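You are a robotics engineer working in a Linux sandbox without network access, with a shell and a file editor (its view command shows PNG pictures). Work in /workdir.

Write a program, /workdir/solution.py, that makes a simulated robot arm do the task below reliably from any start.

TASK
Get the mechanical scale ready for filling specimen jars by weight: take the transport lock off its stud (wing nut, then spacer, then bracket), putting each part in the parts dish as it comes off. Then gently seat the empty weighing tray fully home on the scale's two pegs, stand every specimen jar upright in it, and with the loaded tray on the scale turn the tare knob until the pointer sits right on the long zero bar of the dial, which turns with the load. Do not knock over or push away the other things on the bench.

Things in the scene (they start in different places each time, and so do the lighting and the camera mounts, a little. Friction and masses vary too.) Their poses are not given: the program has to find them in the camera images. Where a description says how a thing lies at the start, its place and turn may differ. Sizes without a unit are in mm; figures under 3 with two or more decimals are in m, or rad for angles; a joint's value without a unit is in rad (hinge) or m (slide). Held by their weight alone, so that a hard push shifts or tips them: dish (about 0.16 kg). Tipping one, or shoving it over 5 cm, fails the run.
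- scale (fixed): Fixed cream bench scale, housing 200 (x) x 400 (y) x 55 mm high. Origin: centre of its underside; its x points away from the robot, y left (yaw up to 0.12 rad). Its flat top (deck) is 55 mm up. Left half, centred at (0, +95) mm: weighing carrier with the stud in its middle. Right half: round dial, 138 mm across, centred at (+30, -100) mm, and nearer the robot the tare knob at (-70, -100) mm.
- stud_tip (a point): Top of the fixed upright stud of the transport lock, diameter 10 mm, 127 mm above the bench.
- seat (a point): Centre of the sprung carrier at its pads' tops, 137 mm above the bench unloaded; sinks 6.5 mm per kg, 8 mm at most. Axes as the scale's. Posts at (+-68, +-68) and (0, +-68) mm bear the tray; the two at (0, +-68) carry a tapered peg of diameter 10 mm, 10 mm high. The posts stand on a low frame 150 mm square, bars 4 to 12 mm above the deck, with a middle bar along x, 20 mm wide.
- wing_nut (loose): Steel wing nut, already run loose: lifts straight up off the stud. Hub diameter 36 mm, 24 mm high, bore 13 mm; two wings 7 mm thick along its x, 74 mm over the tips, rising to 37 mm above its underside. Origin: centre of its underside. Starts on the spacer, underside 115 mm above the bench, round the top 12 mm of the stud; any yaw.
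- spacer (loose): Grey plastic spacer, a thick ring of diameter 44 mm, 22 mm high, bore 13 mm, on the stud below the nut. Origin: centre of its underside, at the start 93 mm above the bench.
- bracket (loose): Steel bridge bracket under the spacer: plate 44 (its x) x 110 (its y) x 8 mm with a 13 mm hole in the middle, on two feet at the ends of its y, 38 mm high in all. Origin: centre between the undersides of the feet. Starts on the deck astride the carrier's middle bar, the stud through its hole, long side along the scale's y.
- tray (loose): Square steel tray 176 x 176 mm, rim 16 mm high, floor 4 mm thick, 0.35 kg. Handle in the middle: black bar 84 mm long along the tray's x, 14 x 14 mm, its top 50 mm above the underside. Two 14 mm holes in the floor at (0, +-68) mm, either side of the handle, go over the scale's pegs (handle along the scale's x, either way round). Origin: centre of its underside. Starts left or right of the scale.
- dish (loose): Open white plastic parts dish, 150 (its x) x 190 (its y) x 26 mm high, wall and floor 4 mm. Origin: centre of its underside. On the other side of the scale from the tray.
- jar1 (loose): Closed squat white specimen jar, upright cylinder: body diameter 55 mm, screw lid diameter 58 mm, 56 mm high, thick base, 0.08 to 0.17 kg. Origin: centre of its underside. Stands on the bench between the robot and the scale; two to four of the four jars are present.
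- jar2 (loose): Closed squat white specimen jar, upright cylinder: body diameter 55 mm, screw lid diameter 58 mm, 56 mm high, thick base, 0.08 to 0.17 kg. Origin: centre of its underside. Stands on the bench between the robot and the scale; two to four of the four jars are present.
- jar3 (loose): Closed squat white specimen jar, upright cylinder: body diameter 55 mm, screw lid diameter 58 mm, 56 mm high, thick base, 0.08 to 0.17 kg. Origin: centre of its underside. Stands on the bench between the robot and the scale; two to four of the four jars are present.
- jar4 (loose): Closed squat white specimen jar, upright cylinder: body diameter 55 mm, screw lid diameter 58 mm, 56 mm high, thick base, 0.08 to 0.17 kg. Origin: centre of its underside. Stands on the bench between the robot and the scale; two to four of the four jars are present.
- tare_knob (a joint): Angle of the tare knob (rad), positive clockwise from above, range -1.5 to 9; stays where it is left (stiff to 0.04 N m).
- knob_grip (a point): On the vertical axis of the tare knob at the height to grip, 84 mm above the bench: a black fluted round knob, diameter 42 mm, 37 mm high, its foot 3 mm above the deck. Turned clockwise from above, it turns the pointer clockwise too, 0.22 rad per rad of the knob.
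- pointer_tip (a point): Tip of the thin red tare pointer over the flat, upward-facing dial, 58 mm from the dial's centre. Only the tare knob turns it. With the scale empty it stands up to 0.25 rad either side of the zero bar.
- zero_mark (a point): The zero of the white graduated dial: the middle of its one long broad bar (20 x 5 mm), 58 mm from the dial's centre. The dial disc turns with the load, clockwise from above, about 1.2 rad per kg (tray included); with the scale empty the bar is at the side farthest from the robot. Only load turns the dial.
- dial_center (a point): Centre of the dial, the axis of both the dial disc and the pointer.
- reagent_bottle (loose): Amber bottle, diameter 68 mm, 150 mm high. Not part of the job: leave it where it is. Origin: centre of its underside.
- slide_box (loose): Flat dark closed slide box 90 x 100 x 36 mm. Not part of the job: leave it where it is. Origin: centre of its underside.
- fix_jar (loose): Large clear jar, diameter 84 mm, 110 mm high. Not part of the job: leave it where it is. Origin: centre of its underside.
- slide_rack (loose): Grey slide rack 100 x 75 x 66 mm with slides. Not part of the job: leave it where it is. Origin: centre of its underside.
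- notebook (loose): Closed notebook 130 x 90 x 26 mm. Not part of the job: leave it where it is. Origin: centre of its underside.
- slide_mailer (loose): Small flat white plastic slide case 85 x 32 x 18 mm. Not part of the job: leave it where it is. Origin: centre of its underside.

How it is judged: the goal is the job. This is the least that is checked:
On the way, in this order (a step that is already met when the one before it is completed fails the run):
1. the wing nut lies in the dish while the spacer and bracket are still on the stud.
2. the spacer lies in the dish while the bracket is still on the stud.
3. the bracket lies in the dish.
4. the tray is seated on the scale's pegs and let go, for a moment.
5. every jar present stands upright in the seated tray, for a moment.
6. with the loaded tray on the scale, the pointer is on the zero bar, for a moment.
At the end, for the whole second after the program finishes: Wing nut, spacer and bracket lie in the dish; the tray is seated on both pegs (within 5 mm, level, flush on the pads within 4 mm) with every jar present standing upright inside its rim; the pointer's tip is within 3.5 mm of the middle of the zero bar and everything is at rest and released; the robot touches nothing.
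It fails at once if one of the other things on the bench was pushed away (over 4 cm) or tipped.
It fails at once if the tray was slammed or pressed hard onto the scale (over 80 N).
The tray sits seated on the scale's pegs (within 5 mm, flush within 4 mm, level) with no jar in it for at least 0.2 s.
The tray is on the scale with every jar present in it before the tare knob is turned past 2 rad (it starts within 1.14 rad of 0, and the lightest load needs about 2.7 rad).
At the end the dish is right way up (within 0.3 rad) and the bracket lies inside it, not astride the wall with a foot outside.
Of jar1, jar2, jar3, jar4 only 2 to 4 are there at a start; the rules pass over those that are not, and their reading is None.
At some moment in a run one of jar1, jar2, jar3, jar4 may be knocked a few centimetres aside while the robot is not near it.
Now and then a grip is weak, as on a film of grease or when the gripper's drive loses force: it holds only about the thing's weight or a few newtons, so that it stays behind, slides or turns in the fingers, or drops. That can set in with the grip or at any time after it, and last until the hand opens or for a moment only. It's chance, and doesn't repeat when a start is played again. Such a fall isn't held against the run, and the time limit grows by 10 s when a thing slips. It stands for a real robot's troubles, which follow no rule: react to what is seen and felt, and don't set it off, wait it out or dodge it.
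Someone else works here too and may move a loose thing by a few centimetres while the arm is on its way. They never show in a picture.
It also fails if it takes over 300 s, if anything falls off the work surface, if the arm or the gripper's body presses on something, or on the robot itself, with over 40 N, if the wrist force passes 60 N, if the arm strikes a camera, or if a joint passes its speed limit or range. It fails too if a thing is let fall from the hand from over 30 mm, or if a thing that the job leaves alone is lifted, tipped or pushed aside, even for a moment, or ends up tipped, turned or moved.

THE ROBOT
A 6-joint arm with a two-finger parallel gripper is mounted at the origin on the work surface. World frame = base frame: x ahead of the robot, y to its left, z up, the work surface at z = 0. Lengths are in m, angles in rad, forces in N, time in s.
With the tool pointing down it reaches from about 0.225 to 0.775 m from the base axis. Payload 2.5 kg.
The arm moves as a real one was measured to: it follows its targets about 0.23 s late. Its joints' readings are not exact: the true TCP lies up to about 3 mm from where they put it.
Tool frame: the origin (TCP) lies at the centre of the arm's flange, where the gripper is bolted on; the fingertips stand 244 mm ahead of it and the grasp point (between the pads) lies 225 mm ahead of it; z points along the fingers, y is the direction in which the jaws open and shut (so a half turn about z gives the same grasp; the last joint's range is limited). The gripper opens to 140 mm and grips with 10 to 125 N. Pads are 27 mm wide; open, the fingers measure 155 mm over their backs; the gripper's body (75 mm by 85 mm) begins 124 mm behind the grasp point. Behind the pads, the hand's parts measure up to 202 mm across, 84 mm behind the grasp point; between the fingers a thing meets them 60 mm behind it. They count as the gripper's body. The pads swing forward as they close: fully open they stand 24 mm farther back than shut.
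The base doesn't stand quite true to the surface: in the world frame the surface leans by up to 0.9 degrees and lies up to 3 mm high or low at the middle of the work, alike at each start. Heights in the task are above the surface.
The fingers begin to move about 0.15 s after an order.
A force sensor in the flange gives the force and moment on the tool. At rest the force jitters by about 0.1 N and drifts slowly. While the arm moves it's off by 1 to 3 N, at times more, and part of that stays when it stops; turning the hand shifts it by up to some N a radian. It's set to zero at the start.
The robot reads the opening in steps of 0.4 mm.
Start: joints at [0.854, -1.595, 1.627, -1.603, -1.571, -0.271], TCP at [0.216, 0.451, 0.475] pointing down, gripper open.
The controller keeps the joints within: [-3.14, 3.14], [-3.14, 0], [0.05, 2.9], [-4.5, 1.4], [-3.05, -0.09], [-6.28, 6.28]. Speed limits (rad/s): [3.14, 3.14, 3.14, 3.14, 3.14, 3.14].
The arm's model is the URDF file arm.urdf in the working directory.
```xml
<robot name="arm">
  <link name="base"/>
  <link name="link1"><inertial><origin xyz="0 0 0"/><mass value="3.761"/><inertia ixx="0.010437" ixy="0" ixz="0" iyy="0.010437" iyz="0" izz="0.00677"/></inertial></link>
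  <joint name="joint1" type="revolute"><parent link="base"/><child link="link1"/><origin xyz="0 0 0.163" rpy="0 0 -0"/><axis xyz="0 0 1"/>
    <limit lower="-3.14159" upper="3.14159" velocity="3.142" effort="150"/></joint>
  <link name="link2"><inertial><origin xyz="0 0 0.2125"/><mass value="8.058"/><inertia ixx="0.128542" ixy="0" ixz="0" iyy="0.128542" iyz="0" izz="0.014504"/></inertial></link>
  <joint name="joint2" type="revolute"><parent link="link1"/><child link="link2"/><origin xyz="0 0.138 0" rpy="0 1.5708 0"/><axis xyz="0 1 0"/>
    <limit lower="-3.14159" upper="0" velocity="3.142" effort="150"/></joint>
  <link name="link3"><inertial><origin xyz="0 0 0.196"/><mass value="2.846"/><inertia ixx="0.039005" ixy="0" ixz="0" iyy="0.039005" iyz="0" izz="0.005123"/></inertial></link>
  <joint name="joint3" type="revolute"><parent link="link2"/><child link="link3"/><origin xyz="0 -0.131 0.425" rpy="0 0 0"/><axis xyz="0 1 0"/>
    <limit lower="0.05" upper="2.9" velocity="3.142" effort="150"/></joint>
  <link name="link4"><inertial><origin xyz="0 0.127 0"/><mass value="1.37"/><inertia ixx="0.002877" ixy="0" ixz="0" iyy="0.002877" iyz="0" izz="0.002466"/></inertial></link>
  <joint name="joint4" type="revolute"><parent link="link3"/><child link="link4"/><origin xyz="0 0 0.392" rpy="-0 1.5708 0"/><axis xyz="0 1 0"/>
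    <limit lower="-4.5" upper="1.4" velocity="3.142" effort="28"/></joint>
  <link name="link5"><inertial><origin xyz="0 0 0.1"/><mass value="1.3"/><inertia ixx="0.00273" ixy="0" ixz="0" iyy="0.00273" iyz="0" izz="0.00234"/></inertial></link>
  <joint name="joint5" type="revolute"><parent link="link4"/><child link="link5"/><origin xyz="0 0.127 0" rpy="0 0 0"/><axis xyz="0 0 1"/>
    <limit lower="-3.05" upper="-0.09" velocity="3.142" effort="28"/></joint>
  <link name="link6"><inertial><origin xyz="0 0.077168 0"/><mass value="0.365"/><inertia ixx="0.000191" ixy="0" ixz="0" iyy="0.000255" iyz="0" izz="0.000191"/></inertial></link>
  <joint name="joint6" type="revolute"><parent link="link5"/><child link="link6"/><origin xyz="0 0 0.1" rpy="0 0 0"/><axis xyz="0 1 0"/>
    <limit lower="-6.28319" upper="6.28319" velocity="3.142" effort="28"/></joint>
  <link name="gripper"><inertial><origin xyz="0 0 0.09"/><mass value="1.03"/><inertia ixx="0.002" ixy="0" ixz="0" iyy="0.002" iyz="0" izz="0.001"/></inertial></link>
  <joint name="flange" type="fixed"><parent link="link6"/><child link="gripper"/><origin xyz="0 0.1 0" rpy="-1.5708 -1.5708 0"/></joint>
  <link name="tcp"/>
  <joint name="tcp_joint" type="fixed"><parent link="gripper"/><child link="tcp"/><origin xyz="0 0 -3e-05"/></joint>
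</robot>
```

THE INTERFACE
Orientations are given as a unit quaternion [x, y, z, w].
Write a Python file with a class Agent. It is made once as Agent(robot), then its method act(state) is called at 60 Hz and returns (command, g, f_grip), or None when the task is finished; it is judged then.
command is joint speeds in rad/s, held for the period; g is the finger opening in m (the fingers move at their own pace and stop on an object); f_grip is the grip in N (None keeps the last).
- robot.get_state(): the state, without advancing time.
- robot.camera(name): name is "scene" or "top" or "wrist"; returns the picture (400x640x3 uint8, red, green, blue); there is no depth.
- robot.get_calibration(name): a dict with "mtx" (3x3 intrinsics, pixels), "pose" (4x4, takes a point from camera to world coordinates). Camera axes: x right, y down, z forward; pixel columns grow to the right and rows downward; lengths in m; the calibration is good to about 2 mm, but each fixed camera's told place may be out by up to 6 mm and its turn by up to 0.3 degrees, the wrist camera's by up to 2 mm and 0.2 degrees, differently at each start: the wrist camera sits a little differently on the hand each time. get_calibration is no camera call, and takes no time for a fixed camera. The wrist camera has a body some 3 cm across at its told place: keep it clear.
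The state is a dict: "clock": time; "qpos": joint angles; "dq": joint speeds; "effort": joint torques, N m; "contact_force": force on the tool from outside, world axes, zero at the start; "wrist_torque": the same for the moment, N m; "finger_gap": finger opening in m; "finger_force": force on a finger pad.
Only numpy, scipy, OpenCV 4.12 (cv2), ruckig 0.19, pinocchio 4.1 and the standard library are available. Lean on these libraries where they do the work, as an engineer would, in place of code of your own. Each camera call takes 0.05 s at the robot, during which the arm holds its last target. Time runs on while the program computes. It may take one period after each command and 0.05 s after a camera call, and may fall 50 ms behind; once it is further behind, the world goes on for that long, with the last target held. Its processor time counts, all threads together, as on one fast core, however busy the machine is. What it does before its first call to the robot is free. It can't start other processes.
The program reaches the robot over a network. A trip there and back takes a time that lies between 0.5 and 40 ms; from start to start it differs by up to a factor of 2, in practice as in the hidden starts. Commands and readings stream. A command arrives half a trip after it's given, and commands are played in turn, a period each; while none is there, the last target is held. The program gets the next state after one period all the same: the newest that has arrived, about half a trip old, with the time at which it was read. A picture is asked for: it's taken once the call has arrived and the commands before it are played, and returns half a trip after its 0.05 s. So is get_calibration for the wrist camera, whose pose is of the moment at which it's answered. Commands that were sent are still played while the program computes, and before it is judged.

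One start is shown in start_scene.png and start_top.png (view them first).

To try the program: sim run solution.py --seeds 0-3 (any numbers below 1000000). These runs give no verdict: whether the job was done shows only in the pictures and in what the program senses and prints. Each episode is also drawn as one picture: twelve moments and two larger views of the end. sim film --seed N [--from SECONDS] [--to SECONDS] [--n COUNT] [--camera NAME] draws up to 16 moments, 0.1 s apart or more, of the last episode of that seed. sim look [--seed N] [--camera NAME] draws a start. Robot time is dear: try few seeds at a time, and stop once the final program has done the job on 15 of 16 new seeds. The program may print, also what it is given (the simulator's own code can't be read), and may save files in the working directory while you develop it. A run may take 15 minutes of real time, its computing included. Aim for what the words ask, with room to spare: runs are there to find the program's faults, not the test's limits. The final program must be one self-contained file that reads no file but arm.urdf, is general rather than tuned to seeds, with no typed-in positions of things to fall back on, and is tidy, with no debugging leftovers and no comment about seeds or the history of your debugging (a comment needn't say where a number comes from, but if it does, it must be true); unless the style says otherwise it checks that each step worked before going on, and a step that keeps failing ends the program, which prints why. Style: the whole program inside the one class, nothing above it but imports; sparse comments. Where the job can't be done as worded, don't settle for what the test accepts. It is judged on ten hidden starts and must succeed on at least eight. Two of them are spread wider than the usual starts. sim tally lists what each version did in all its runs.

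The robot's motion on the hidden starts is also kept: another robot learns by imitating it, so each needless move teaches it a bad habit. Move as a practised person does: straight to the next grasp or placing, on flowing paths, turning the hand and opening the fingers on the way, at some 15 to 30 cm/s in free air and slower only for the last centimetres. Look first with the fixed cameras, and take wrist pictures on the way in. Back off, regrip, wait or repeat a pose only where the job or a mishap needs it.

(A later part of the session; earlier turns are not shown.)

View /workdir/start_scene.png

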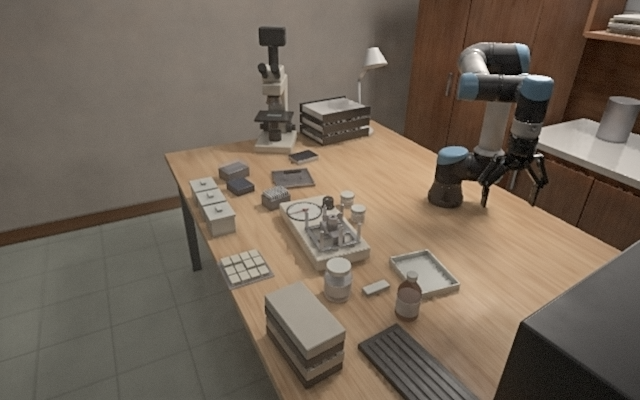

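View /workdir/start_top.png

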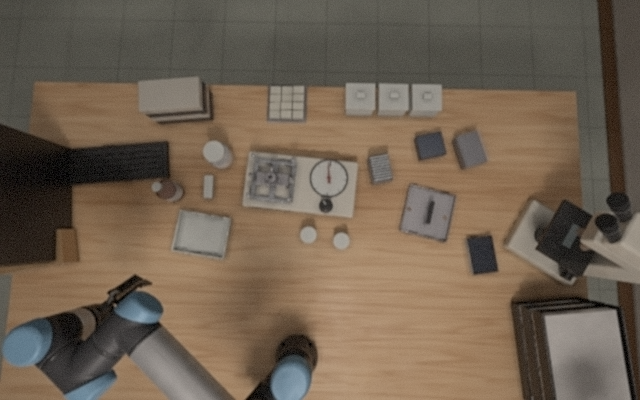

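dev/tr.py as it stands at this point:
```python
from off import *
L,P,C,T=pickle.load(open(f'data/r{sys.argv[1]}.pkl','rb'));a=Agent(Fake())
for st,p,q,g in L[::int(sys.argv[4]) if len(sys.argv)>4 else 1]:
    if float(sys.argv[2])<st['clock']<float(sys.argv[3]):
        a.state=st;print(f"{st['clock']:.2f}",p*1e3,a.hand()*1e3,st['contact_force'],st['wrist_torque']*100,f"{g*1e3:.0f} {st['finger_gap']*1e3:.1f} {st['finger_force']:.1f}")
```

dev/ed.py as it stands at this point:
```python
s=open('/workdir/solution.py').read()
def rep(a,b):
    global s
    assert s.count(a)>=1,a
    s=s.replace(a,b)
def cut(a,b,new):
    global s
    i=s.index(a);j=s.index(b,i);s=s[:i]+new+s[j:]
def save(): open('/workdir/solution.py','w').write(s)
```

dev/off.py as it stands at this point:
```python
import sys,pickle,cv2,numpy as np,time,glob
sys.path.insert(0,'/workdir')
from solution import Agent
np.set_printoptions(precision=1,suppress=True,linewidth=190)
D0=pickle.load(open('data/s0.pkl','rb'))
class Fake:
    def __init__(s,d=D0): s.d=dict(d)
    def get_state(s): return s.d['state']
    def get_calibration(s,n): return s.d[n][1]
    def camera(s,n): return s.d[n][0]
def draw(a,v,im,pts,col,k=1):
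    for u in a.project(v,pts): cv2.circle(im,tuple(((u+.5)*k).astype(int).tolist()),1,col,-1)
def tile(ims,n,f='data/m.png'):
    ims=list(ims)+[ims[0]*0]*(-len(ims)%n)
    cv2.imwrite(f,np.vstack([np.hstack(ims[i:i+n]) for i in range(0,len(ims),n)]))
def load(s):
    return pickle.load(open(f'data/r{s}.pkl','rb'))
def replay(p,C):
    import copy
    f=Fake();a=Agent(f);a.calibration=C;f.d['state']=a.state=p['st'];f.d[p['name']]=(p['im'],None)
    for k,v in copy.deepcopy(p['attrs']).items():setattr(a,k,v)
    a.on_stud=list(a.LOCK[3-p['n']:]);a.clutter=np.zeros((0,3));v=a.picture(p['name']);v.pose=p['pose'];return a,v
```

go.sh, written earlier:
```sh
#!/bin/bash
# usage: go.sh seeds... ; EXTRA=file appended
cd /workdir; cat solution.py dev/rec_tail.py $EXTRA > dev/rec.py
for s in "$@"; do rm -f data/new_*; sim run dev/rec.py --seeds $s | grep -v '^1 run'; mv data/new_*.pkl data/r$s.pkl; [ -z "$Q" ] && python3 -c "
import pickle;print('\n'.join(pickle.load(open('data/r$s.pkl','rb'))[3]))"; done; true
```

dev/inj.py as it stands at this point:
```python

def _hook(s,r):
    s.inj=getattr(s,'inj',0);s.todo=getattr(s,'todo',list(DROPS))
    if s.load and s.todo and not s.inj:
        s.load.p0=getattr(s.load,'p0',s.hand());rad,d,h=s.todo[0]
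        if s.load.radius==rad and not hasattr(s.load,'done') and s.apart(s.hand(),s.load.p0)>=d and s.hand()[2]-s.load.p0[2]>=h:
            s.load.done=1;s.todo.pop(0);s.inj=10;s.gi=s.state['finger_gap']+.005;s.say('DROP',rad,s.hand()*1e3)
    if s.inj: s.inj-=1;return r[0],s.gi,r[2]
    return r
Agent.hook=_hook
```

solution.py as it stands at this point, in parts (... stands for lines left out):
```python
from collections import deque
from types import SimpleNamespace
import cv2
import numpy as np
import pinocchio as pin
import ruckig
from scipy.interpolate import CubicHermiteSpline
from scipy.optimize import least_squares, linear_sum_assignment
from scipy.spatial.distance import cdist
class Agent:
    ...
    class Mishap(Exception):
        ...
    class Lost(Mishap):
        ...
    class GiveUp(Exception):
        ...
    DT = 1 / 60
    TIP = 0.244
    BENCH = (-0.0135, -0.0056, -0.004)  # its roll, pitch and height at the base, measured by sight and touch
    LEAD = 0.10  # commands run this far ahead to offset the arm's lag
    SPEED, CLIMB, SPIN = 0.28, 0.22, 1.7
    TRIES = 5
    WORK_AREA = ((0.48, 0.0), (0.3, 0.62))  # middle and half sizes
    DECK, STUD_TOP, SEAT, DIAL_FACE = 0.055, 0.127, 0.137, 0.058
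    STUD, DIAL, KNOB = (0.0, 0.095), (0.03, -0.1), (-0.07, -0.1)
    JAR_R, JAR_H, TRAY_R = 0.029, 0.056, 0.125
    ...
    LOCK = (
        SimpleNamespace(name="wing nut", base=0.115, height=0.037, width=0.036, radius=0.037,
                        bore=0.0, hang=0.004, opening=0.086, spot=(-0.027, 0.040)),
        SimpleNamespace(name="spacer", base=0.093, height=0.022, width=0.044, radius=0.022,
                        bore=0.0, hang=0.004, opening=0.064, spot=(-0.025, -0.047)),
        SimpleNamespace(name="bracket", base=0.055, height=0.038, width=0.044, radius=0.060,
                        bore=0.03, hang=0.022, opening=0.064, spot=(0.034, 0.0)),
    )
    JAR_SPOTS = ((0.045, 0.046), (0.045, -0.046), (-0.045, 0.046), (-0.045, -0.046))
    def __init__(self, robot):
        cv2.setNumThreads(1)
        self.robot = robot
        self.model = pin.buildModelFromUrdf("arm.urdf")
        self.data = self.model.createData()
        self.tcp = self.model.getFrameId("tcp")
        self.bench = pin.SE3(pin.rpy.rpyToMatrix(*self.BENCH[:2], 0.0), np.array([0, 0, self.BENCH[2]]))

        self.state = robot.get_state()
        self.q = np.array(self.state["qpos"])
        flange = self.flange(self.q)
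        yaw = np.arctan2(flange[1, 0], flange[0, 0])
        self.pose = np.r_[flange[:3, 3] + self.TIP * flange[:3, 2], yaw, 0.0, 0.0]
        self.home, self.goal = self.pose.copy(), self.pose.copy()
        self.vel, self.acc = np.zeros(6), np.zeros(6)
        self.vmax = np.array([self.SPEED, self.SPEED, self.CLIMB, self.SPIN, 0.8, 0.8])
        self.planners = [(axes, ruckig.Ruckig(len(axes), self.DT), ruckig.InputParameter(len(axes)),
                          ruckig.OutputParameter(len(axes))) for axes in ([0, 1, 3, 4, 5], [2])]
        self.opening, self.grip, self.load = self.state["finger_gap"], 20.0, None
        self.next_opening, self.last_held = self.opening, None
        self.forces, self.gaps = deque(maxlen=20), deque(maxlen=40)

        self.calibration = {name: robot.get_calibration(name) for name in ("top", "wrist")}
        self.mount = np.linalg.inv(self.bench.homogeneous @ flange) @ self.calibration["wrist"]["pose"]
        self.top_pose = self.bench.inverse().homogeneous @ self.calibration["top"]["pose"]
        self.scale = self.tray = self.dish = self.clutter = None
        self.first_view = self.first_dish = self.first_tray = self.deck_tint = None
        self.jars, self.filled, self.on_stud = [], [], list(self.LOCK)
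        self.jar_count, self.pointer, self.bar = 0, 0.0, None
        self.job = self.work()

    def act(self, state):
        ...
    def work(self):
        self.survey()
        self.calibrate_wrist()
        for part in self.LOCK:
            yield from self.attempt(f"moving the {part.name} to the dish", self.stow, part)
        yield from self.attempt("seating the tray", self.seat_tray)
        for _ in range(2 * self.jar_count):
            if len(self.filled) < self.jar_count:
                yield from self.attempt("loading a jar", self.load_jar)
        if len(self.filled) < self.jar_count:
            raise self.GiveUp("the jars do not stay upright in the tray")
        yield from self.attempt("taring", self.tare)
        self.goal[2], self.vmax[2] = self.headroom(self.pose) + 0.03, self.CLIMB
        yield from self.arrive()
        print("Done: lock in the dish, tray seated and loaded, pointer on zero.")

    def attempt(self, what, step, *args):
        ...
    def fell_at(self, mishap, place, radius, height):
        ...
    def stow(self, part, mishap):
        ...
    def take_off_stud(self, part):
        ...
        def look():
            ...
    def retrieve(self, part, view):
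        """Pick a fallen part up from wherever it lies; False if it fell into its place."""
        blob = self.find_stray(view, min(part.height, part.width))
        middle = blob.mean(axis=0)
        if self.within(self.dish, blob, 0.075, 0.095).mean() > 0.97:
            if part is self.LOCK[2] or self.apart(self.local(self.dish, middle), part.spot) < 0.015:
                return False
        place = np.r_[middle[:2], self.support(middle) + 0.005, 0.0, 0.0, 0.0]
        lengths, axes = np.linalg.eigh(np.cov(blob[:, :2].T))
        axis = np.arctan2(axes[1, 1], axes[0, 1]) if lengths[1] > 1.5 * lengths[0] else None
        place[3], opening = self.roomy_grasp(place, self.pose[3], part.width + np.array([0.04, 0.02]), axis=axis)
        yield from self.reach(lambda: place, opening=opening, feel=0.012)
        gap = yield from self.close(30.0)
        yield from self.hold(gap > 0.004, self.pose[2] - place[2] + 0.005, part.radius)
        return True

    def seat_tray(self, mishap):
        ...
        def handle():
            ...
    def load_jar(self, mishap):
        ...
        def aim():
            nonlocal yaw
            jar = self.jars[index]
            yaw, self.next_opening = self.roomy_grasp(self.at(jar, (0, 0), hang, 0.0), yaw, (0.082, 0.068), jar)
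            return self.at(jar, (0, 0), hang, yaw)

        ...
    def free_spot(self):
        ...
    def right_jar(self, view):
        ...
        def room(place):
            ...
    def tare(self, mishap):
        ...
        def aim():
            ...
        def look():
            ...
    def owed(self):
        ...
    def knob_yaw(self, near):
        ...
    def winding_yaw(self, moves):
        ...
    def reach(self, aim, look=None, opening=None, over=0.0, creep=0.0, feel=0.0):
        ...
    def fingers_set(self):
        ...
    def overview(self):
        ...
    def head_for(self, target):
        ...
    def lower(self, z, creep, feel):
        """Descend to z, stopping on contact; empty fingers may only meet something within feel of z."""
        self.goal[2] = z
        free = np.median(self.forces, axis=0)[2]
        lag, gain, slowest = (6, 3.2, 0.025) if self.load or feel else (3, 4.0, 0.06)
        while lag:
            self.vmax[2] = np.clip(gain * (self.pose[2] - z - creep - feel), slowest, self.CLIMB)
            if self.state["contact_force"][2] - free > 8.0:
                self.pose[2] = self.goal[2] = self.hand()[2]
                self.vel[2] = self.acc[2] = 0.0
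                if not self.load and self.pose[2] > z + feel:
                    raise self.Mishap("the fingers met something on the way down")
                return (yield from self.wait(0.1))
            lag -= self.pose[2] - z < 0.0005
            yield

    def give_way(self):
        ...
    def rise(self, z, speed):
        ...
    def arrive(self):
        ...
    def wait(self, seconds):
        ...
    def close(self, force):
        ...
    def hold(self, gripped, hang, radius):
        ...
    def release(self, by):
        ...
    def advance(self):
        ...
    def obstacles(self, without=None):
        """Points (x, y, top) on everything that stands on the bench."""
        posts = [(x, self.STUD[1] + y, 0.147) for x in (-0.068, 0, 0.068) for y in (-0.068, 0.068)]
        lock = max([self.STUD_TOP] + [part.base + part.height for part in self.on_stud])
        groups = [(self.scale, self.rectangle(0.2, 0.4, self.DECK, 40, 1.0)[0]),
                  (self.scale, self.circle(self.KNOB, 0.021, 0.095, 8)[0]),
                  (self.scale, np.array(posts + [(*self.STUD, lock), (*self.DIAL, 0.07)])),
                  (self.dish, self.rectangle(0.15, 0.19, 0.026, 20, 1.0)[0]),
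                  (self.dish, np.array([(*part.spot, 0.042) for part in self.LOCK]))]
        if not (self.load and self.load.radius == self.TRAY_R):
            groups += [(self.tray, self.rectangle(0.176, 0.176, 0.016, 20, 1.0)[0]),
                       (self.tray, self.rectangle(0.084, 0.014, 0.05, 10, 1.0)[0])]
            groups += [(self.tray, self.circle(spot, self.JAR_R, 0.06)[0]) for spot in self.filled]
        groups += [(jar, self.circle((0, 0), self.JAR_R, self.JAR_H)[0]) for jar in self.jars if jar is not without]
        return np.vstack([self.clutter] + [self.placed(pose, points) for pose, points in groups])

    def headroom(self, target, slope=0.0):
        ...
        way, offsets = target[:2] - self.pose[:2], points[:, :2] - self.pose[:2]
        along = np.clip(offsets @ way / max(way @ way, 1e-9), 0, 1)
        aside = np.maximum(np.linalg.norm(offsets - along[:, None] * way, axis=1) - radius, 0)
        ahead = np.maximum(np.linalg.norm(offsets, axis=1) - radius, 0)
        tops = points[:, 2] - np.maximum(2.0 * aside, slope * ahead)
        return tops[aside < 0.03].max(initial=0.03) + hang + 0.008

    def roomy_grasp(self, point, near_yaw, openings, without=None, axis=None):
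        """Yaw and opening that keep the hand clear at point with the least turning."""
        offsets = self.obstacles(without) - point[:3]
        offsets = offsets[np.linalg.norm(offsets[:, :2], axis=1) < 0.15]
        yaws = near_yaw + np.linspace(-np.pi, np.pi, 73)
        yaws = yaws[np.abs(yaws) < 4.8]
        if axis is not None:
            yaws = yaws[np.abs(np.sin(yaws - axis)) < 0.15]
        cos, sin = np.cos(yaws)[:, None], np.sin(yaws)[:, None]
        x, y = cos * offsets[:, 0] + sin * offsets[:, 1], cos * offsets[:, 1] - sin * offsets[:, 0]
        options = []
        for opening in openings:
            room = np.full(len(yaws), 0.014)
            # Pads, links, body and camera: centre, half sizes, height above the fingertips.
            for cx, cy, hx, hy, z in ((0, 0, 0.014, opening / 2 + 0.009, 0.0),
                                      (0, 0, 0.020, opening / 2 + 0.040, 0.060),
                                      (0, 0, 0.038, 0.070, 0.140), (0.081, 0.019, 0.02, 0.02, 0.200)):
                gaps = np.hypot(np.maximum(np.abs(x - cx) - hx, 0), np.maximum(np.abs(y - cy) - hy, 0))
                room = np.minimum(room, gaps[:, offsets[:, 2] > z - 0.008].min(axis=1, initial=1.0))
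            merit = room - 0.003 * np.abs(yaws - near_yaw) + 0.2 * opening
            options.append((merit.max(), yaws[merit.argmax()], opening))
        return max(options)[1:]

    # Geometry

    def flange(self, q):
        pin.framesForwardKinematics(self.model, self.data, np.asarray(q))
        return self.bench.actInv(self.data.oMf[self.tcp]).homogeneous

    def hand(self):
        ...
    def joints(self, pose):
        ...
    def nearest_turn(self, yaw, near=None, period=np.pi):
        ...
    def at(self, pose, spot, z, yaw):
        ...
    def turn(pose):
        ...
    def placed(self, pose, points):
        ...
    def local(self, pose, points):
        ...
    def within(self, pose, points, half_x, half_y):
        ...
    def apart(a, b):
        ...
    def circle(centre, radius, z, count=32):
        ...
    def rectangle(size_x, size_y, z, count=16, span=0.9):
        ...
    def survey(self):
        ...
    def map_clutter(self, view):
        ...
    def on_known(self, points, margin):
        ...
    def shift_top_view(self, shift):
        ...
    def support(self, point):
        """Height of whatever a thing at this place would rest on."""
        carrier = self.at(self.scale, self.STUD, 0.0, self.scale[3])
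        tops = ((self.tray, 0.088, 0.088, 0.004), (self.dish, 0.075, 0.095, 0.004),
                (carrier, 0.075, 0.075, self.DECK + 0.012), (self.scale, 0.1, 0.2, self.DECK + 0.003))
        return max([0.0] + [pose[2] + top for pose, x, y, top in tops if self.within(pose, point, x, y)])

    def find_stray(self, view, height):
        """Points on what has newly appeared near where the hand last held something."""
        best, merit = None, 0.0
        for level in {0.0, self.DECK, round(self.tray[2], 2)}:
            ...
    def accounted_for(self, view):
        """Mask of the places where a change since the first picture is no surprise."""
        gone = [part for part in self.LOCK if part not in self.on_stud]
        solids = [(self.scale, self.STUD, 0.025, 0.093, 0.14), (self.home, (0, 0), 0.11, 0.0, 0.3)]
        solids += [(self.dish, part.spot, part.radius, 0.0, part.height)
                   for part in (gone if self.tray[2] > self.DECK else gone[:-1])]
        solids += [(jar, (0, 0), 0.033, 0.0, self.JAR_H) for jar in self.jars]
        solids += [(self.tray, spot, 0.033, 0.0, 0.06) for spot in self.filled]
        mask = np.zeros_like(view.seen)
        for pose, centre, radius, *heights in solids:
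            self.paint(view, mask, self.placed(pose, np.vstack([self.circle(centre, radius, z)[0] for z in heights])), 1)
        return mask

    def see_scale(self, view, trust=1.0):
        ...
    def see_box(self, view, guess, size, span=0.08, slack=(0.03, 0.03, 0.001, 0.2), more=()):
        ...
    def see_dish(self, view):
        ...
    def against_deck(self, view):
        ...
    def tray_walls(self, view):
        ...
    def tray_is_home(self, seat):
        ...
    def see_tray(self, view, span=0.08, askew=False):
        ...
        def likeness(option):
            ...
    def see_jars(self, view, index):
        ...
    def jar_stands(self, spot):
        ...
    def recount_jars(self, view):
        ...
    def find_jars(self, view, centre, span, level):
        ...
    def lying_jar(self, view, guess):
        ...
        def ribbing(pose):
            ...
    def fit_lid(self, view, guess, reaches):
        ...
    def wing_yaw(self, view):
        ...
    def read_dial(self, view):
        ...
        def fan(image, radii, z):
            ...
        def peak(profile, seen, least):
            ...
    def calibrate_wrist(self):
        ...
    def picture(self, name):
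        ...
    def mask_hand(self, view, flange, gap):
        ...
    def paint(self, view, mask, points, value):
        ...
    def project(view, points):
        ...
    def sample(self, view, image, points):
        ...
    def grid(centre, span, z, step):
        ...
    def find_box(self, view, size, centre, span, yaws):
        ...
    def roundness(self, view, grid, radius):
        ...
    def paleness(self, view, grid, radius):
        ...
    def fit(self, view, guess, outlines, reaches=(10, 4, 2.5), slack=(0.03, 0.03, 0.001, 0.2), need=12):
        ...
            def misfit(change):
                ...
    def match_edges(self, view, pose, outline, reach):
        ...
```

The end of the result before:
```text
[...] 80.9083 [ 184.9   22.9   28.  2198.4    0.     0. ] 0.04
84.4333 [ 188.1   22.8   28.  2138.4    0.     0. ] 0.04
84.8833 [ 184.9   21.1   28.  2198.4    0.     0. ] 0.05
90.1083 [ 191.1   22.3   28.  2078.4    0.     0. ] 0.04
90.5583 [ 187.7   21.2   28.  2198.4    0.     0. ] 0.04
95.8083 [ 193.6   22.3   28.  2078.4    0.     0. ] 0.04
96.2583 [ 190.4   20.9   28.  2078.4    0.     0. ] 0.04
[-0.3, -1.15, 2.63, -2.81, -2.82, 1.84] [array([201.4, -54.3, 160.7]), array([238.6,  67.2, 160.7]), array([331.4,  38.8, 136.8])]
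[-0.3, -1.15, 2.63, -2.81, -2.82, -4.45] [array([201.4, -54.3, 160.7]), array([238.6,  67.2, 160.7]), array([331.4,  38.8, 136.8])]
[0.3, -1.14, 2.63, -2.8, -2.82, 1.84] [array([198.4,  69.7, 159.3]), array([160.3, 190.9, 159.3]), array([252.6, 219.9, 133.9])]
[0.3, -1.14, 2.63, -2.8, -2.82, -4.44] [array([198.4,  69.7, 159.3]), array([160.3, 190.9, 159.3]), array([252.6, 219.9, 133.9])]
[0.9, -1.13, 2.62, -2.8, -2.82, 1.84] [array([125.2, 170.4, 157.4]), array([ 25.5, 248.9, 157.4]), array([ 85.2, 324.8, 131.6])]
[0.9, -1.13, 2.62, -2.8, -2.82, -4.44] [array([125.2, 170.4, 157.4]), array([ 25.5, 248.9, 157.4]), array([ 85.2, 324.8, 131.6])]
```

```bash
cd /workdir/dev; sed -i 's/0.34 \* np/0.355 * np/g' ../solution.py; python3 - <<'E'
s=open('inj.py').read()
s=s.replace("and s.apart(s.hand(),s.load.p0)>=d and s.hand()[2]-s.load.p0[2]>=h:","and (s.apart(s.hand(),s.load.p0)>=d and s.hand()[2]-s.load.p0[2]>=h if d>=0 else s.apart(s.hand(),s.load.p0)>.1 and s.apart(s.hand(),s.goal)<-d and s.hand()[2]<h):")
open('inj.py','w').write(s)
E
echo "DROPS=[(.037,0,.02),(.022,0,.015),(.06,-.004,.08),(.125,-.012,1),(.029,.005,0),(.029,-.01,1)]" > d1.py; EXTRA="dev/inj.py dev/d1.py" ./go.sh 6 | grep -v 'see_scale\|see_dish\|rise\|read_dial'
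```

```text
seed 6: ran (29.81 s, 0.75 s of it while the program computed)
  peaks (forces smoothed over 0.04 s; joint_speed as a share of its limit): {'wrist_N': 46.66, 'joint_speed': 0.36}; upsets: ['jar2 knocked at 21.8 s']
  printed:
    Mishap while moving the wing nut to the dish: it slipped out of the fingers
    Mishap while moving the wing nut to the dish: the fingers met something on the way down
    Mishap while moving the wing nut to the dish: the fingers met something on the way down
    Mishap while moving the wing nut to the dish: the fingers met something on the way down
    Mishap while moving the wing nut to the dish: the fingers met something on the way down
    Stopped: moving the wing nut to the dish failed 5 times
seed 6 drawn, picture: /workdir/pics/film_10_6.png
0.00 see_tray True [ 576.6  346.1   -0.  2637.3   -0.     0. ] 20ms
0.00 calibrate_wrist [ 81.8 -20.4  20. ] 18ms
2.09 wing_yaw 0.5585053606381855 12ms
2.81 wing_yaw 0.9773843811168246 8ms
4.12   lower None at [631.2  86.3 122.3] yaw 0.98 gap 86.2 ff 0.0 dF [-1.2  0.1 -0. ] max [2.  1.3 2.4]
4.58   close 0.033516 at [631.3  86.3 120.5] yaw 0.98 gap 33.5 ff 20.5 dF [-0.  -0.3  2.7] max [1.  1.2 2.9]
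4.97 DROP 0.037 [631.2  86.3 141.6]
8.32   lower None at [227.7 436.9 240.1] yaw 1.10 gap 0.0 ff 0.0 dF [-0.6  0.5 -0.1] max [1.1 1.7 1.3]
8.47 see_tray True [ 580.   349.1   -0.1 2631.1    0.     0. ] 20ms
8.47 find_stray 258 [590.9  60.6  76.6] 51ms
14.05   lower None at [228.7 437.1 240.1] yaw 1.45 gap 75.8 ff 0.0 dF [-0.9  0.4 -0.2] max [1.9 2.5 1.5]
14.20 see_tray True [ 580.2  349.    -0.1 2634.6    0.     0. ] 20ms
14.20 find_stray 254 [591.4  60.1  76.6] 39ms
19.66   lower None at [229.  436.8 240. ] yaw 1.54 gap 75.8 ff 0.0 dF [-0.9  1.6 -0. ] max [0.9 1.6 1. ]
19.81 see_tray True [ 580.4  348.9   -0.1 2625.7    0.     0. ] 23ms
19.81 find_stray 243 [591.8  58.6  76.6] 44ms
25.27   lower None at [229.6 436.3 240.1] yaw 1.54 gap 75.8 ff 0.0 dF [-1.5 -0.   0.1] max [1.5 1.5 0.5]
25.42 see_tray True [ 580.1  349.2   -0.1 2637.6    0.     0. ] 16ms
25.42 find_stray 240 [590.7  60.6  76.6] 48ms
28.51   arrive None at [592.8  60.4 107.9] yaw 1.54 gap 76.2 ff 10.4 dF [-1.6  0.1 23.2] max [11.1  2.4 52.5]
```

```bash
cd /workdir; sim film --seed 6 --from 4.9 --to 13 --n 16 --camera wrist;  python3 dev/tr.py 6 4.9 5.6 3; python3 dev/tr.py 6 11.0 11.5 2
```

```text
picture: /workdir/pics/part_0_6.png
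4.94 [631.1  86.3 158.8 977.4   0.    0. ] [631.1  86.3 136.9] [ 0.4  0.  -1.6] [ 1.3  2.1 -0.3] 0 33.5 20.3
4.99 [631.1  86.2 168.3 977.5   0.    0. ] [631.2  86.3 144.1] [ 0.7 -0.6 -1.9] [ 2.2  2.8 -1.4] 0 33.5 20.3
5.04 [630.6  85.1 176.6 978.6   0.    0. ] [631.4  86.3 152.3] [ 0.8 -0.  -1.5] [ 3.8 -0.8  1.8] 0 33.5 20.3
5.09 [629.2  82.4 182.8 981.4   0.    0. ] [631.5  86.  161. ] [ 0.9 -0.4 -0.9] [ 7.  -2.2  1. ] 0 33.5 20.3
5.14 [626.7  77.4 186.6 986.5   0.    0. ] [631.2  85.2 169.3] [ 0.7  0.1 -0.4] [11.3 -2.9 -1.6] 0 35.9 0.0
5.19 [623.   70.2 188.  993.9   0.    0. ] [630.2  83.2 176.2] [0.6 0.7 0.6] [15.4 -6.6  0.7] 0 38.3 0.0
5.24 [ 618.3   60.7  188.3 1003.5    0.     0. ] [628.3  79.3 181.2] [0.6 0.4 0.5] [17.5 -7.8  1.4] 0 38.7 0.0
5.29 [ 612.6   49.4  188.3 1015.1    0.     0. ] [625.3  73.5 184.3] [1.1 1.3 0.7] [16.6 -7.2  0.8] 0 38.7 0.0
5.34 [ 606.5   37.1  188.3 1027.7    0.     0. ] [621.4  65.6 186.1] [ 1.6  1.3 -1.4] [17.3 -4.9 -0.1] 0 28.7 0.0
5.39 [ 600.2   24.6  188.3 1040.4    0.     0. ] [616.6  55.8 187. ] [ 1.5  0.4 -0.3] [13.6 -4.5  1.1] 0 16.4 0.0
5.44 [ 593.9   12.   188.3 1053.2    0.     0. ] [611.2  44.8 187.6] [1.8 1.2 0.1] [ 7.2 -2.5  0.5] 0 3.6 0.0
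5.49 [ 587.5   -0.3  188.5 1065.3    0.     0. ] [605.5  33.  188. ] [ 1.4 -0.9  1.4] [ 2.6 -1.6 -0.1] 0 0.0 0.0
5.54 [ 580.8  -11.8  189.8 1073.     0.     0. ] [599.6  20.9 188.3] [ 1.  -0.6  2.1] [ 2.2 -1.1 -0.1] 0 0.0 0.0
5.59 [ 574.   -21.6  193.3 1075.3    0.     0. ] [593.4   8.8 188.6] [1.  0.  0.8] [-1.6 -1.7  2. ] 0 0.0 0.0
11.03 [ 590.9   60.6  140.3 1453.4    0.     0. ] [589.9  62.7 168.8] [-2.6  0.2  2.2] [-4.1  0.  -3.8] 76 75.8 0.0
11.07 [ 590.9   60.6  133.1 1453.4    0.     0. ] [590.4  62.  162.4] [-2.3  0.6  1. ] [-1.1  2.6 -3.3] 76 75.8 0.0
11.10 [ 590.9   60.6  126.5 1453.4    0.     0. ] [590.9  61.6 155.6] [-2.5  0.3  0.9] [ 0.7  4.7 -3.9] 76 75.8 0.0
11.13 [ 590.9   60.6  120.6 1453.4    0.     0. ] [591.1  61.4 148.7] [-1.5 -0.3  1.1] [ 1.4  4.6 -3.4] 76 75.8 0.0
11.17 [ 590.9   60.6  115.8 1453.4    0.     0. ] [591.3  61.2 141.7] [ 0.3 -0.1  0.7] [-0.5  2.9 -4.1] 76 75.8 0.0
11.20 [ 590.9   60.6  112.1 1453.4    0.     0. ] [591.3  61.  135.1] [-0.1  0.1 -0.4] [ 1.3  2.6 -2.2] 76 75.8 0.0
11.23 [ 590.9   60.6  109.5 1453.4    0.     0. ] [591.3  60.9 129. ] [-1.7  0.1 -0.4] [ 0.5  3.9 -3.7] 76 75.8 0.0
11.27 [ 590.9   60.6  107.8 1453.4    0.     0. ] [591.2  60.8 123.5] [-1.8 -0.5 -0.8] [ 1.7  4.1 -2.4] 76 75.8 0.0
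11.30 [ 590.9   60.6  106.6 1453.4    0.     0. ] [591.1  60.8 119.1] [-2.4 -0.4 -0.8] [ 1.   5.5 -5. ] 76 75.8 0.0
11.33 [ 590.9   60.6  105.6 1453.4    0.     0. ] [591.   60.8 115.5] [-1.6  0.6 -0.5] [ 0.7  4.8 -3. ] 76 75.8 0.0
11.37 [ 590.9   60.6  104.4 1453.4    0.     0. ] [591.   60.7 112.7] [-1.9  0.1 -1.5] [ 2.4  6.3 -4.9] 76 75.8 0.0
11.40 [ 590.9   60.6  102.8 1453.4    0.     0. ] [590.9  60.7 110.4] [-1.9  0.5  0.1] [ 1.   4.9 -3.1] 76 75.8 0.0
11.43 [ 590.9   60.6  100.8 1453.4    0.     0. ] [591.   60.7 108.6] [-3.   0.2  7.4] [-25.1 -10.8  -8.1] 76 76.2 5.0
11.47 [ 590.9   60.6  108.  1453.4    0.     0. ] [591.6  60.4 107.6] [-7.2 -2.  26.2] [-81.   70.1 -13.5] 76 76.2 12.5
```

View /workdir/pics/part_0_6.png

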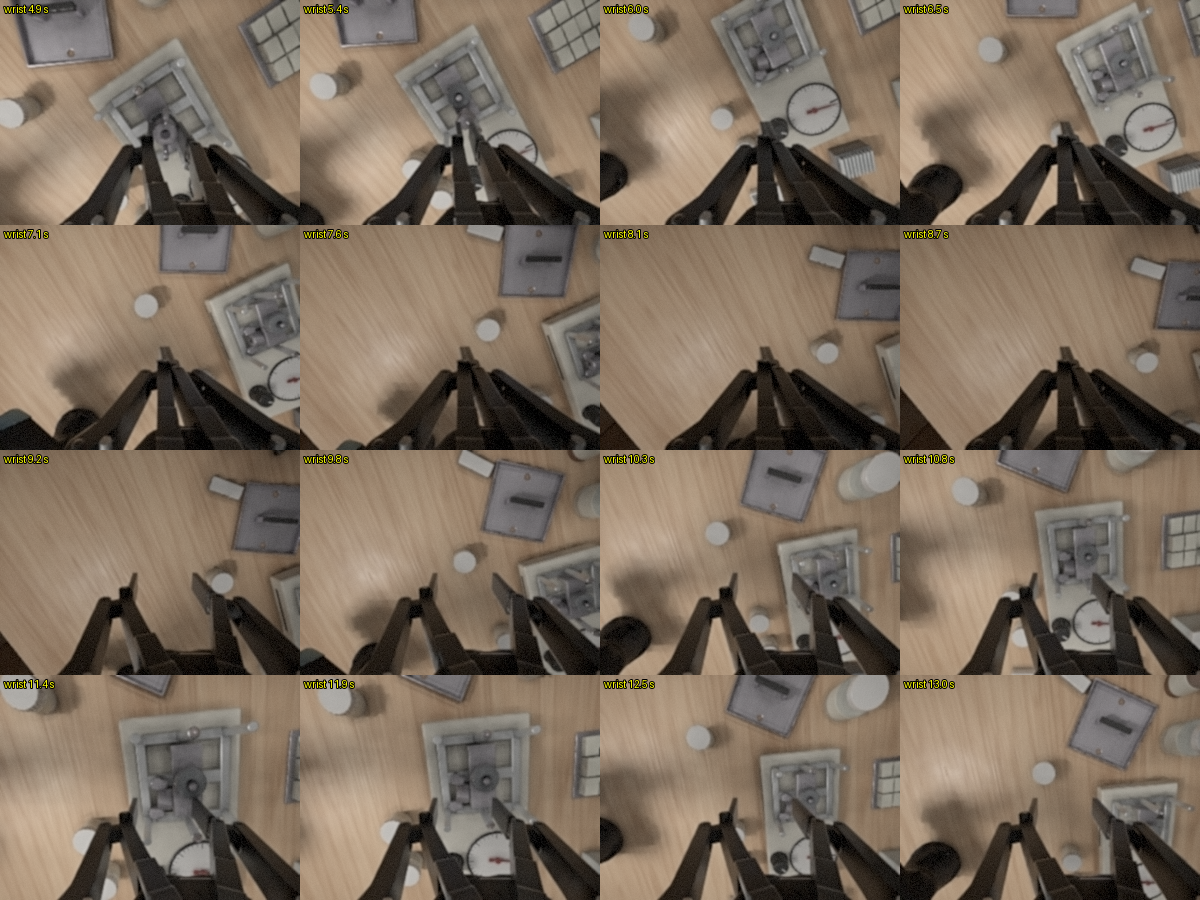

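```bash
cd /workdir/dev; python3 - <<'E'
from ed import *
cut("        posts = [(x,","                  (self.dish, self.rect",'''        carrier = self.at(self.scale, self.STUD, 0.0, self.scale[3])
        posts = [self.circle((x, y), 0.007, 0.147, 6)[0] for x in (-0.068, 0, 0.068) for y in (-0.068, 0.068)]
        lock = [self.circle((0, 0), 0.005, self.STUD_TOP, 4)[0], self.rectangle(0.044, 0.11, 0.093, 12, 1.0)[0],
                self.circle((0, 0), 0.022, 0.115, 16)[0], self.circle((0, 0), 0.037, 0.152, 16)[0]]
        groups = [(self.scale, self.rectangle(0.2, 0.4, self.DECK, 40, 1.0)[0]),
                  (self.scale, self.circle(self.KNOB, 0.021, 0.095, 16)[0]),
                  (self.scale, np.array([(*self.DIAL, 0.066)])),
                  (carrier, np.vstack(posts + lock[:1 + len(self.on_stud)])),
''')
rep('''                  (self.dish, self.rectangle(0.15, 0.19, 0.026, 20, 1.0)[0]),
                  (self.dish, np.array([(*part.spot, 0.042) for part in self.LOCK]))]
''','''                  (self.dish, self.rectangle(0.146, 0.186, 0.026, 24, 1.0)[0])]
        groups += [(self.dish, self.circle(part.spot, part.width / 2, part.height + 0.004, 12)[0]) for part in self.stowed]
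''')
rep("self.jars, self.filled, self.on_stud = [], [], list","self.jars, self.filled, self.stowed, self.on_stud = [], [], [], list")
rep('''self.stow, part)
''','''self.stow, part)
            self.stowed.append(part)
''')
rep("        gone = [part for part in self.LOCK if part not in self.on_stud]\n","")
rep('''part.height)
                   for part in (gone if self.tray[2] > self.DECK else gone[:-1])]''',"part.height) for part in self.stowed]")
cut("    def roomy_grasp","    # Geometry",'''    def roomy_grasp(self, point, near_yaw, spares, without=None, shape=None):
        """Yaw and opening that keep the hand clear round a jar, or another shape, with the least turning."""
        offsets = self.obstacles(without) - point[:3]
        offsets = offsets[np.linalg.norm(offsets[:, :2], axis=1) < 0.15]
        yaws = np.clip(near_yaw, -4.7, 4.7) + np.linspace(-np.pi, np.pi, 73)
        yaws = yaws[np.abs(yaws) < 4.8]
        along, across = np.c_[np.cos(yaws), np.sin(yaws)], np.c_[-np.sin(yaws), np.cos(yaws)]
        x, y = along @ offsets[:, :2].T, across @ offsets[:, :2].T
        widths = np.full(len(yaws), 2 * self.JAR_R)
        if shape is not None:
            widths = 2 * np.percentile(np.abs(across @ (shape[:, :2] - point[:2]).T), 98, axis=1)
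        options = []
        for spare in spares:
            room, half = np.full(len(yaws), 0.014), (widths[:, None] + spare) / 2
            # Pads, links, body and camera: centre, half sizes, height above the fingertips.
            for cx, cy, hx, hy, z in ((0, 0, 0.014, half + 0.009, 0.0), (0, 0, 0.020, half + 0.040, 0.060),
                                      (0, 0, 0.038, 0.070, 0.140), (0.081, 0.019, 0.02, 0.02, 0.200)):
                gaps = np.maximum(np.abs(x - cx) - hx, np.abs(y - cy) - hy)
                room = np.minimum(room, gaps[:, offsets[:, 2] > z - 0.006].min(axis=1, initial=1.0))
            merit = room - 0.003 * np.abs(yaws - near_yaw) + 0.2 * spare - 0.3 * widths
            best = merit.argmax()
            options.append((merit[best], yaws[best], min(widths[best] + spare, 0.135)))
        return max(options)[1:]

''')
cut("        lengths, axes =","        yield from self.reach(lambda: place, opening",'''        place[3], opening = self.roomy_grasp(place, self.pose[3], (0.03, 0.02, 0.01), shape=blob)
''')
rep("(0.082, 0.068), jar","(0.024, 0.010), jar");rep("(0.070,))","(0.012,))")
rep('''        self.goal[2] = z
        free =''','''        free =''')
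rep('''            self.vmax[2] = np.clip(gain * (self.pose[2] - z - creep - feel), slowest, self.CLIMB)
''','''            # The goal leads by the braking distance of the wanted speed.
            speed = np.clip(gain * (self.pose[2] - z - creep - feel), slowest, 0.07 if feel else self.CLIMB)
            self.goal[2] = max(z, min(self.goal[2], self.pose[2] - speed ** 1.5 / 3 - speed * self.DT))
''')
rep('''                    raise self.Mishap("the fingers met''','''                    pads = np.outer([-1, 1], [0, self.opening / 2 + 0.004, 0])
                    self.clutter = np.vstack([self.clutter, self.placed(self.pose, pads)])
                    raise self.Mishap("the fingers met''')
rep("feel=0.012)","feel=0.016)")
save()
E
cd ..; cat > dev/t_low.py <<'E'
from off import *
a=Agent(Fake());a.survey();a.job=a.reach(lambda:a.at(a.dish,(0,0),.008,1.5));a.load=type('L',(),dict(hang=.004,radius=.03,width=.04))
v=[]
while a.act(a.state) is not None:v.append(np.r_[a.pose[2],a.vel[2],np.hypot(*a.vel[:2]),a.acc[2]])
print(np.array(v)[-110::4].T*1e3);print(np.array(v)[-50:-20,3]*1e3)
E
python3 dev/t_low.py;  EXTRA="dev/inj.py dev/d1.py" dev/go.sh 6 | grep -v 'see_scale\|see_dish\|rise\|read_dial'
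```

```text
[[  239.9   239.5   236.4   229.    217.3   203.    188.4   173.7   159.    144.4   129.7   115.    100.4    85.7    71.2    57.3    45.3    35.9    28.7    23.5    19.7    16.9    14.9
     13.1    11.4     9.6     8.2     8. ]
 [    0.    -20.    -77.8  -144.4  -201.3  -220.   -220.   -220.   -220.   -220.   -220.   -220.   -220.   -218.7  -216.5  -196.6  -160.7  -123.6   -91.6   -66.5   -48.5   -35.9   -27.3
    -26.1   -26.1   -26.1   -10.2    -0. ]
 [  280.    280.    280.    280.    280.    280.    280.    280.    279.5   257.8   204.5   141.9    79.2    24.6     0.9     0.      0.      0.      0.      0.      0.      0.      0.
      0.      0.      0.      0.      0. ]
 [    0.   -600.  -1000.  -1000.   -580.      0.      0.      0.      0.      0.      0.      0.      0.     70.8   116.5   493.6   613.1   560.6   470.3   356.6   261.1   195.1    90.1
     40.6    37.7    37.5   429.4    -0. ]]
[493.6 549.6 587.2 607.3 613.1 608.2 596.2 579.8 560.6 539.6 517.6 494.8 470.3 442.8 413.8 384.8 356.6 329.9 305.  282.1 261.1 242.1 224.8 209.2 195.1 182.3 170.8 156.9  90.1  62. ]
seed 6: ran (9.97 s, 0.38 s of it while the program computed)
  peaks (forces smoothed over 0.04 s; joint_speed as a share of its limit): {'wrist_N': 3.26, 'joint_speed': 0.36}
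  printed:
    Mishap while moving the wing nut to the dish: it slipped out of the fingers
    Stopped: a fallen thing is not to be found within reach
seed 6 drawn, picture: /workdir/pics/film_11_6.png
0.00 see_tray True [ 576.6  346.1   -0.  2637.3   -0.     0. ] 20ms
0.00 calibrate_wrist [ 81.8 -20.3  20. ] 12ms
2.11 wing_yaw 0.5585053606381855 8ms
2.83 wing_yaw 0.9773843811168246 8ms
4.14   lower None at [631.   86.3 124. ] yaw 0.98 gap 86.2 ff 0.0 dF [-1.3  0.1 -1.5] max [1.9 1.3 1.7]
4.59   close 0.033516 at [631.1  86.3 120.6] yaw 0.98 gap 33.5 ff 20.5 dF [-0.1 -0.2  2.2] max [0.7 1.1 2.9]
4.99 DROP 0.037 [631.   86.3 141.6]
8.34   lower None at [227.1 437.6 240.1] yaw 1.10 gap 0.0 ff 0.0 dF [-1.   1.   1.2] max [1.  1.6 1.2]
8.49 see_tray True [ 579.8  349.    -0.1 2629.9    0.     0. ] 19ms
```

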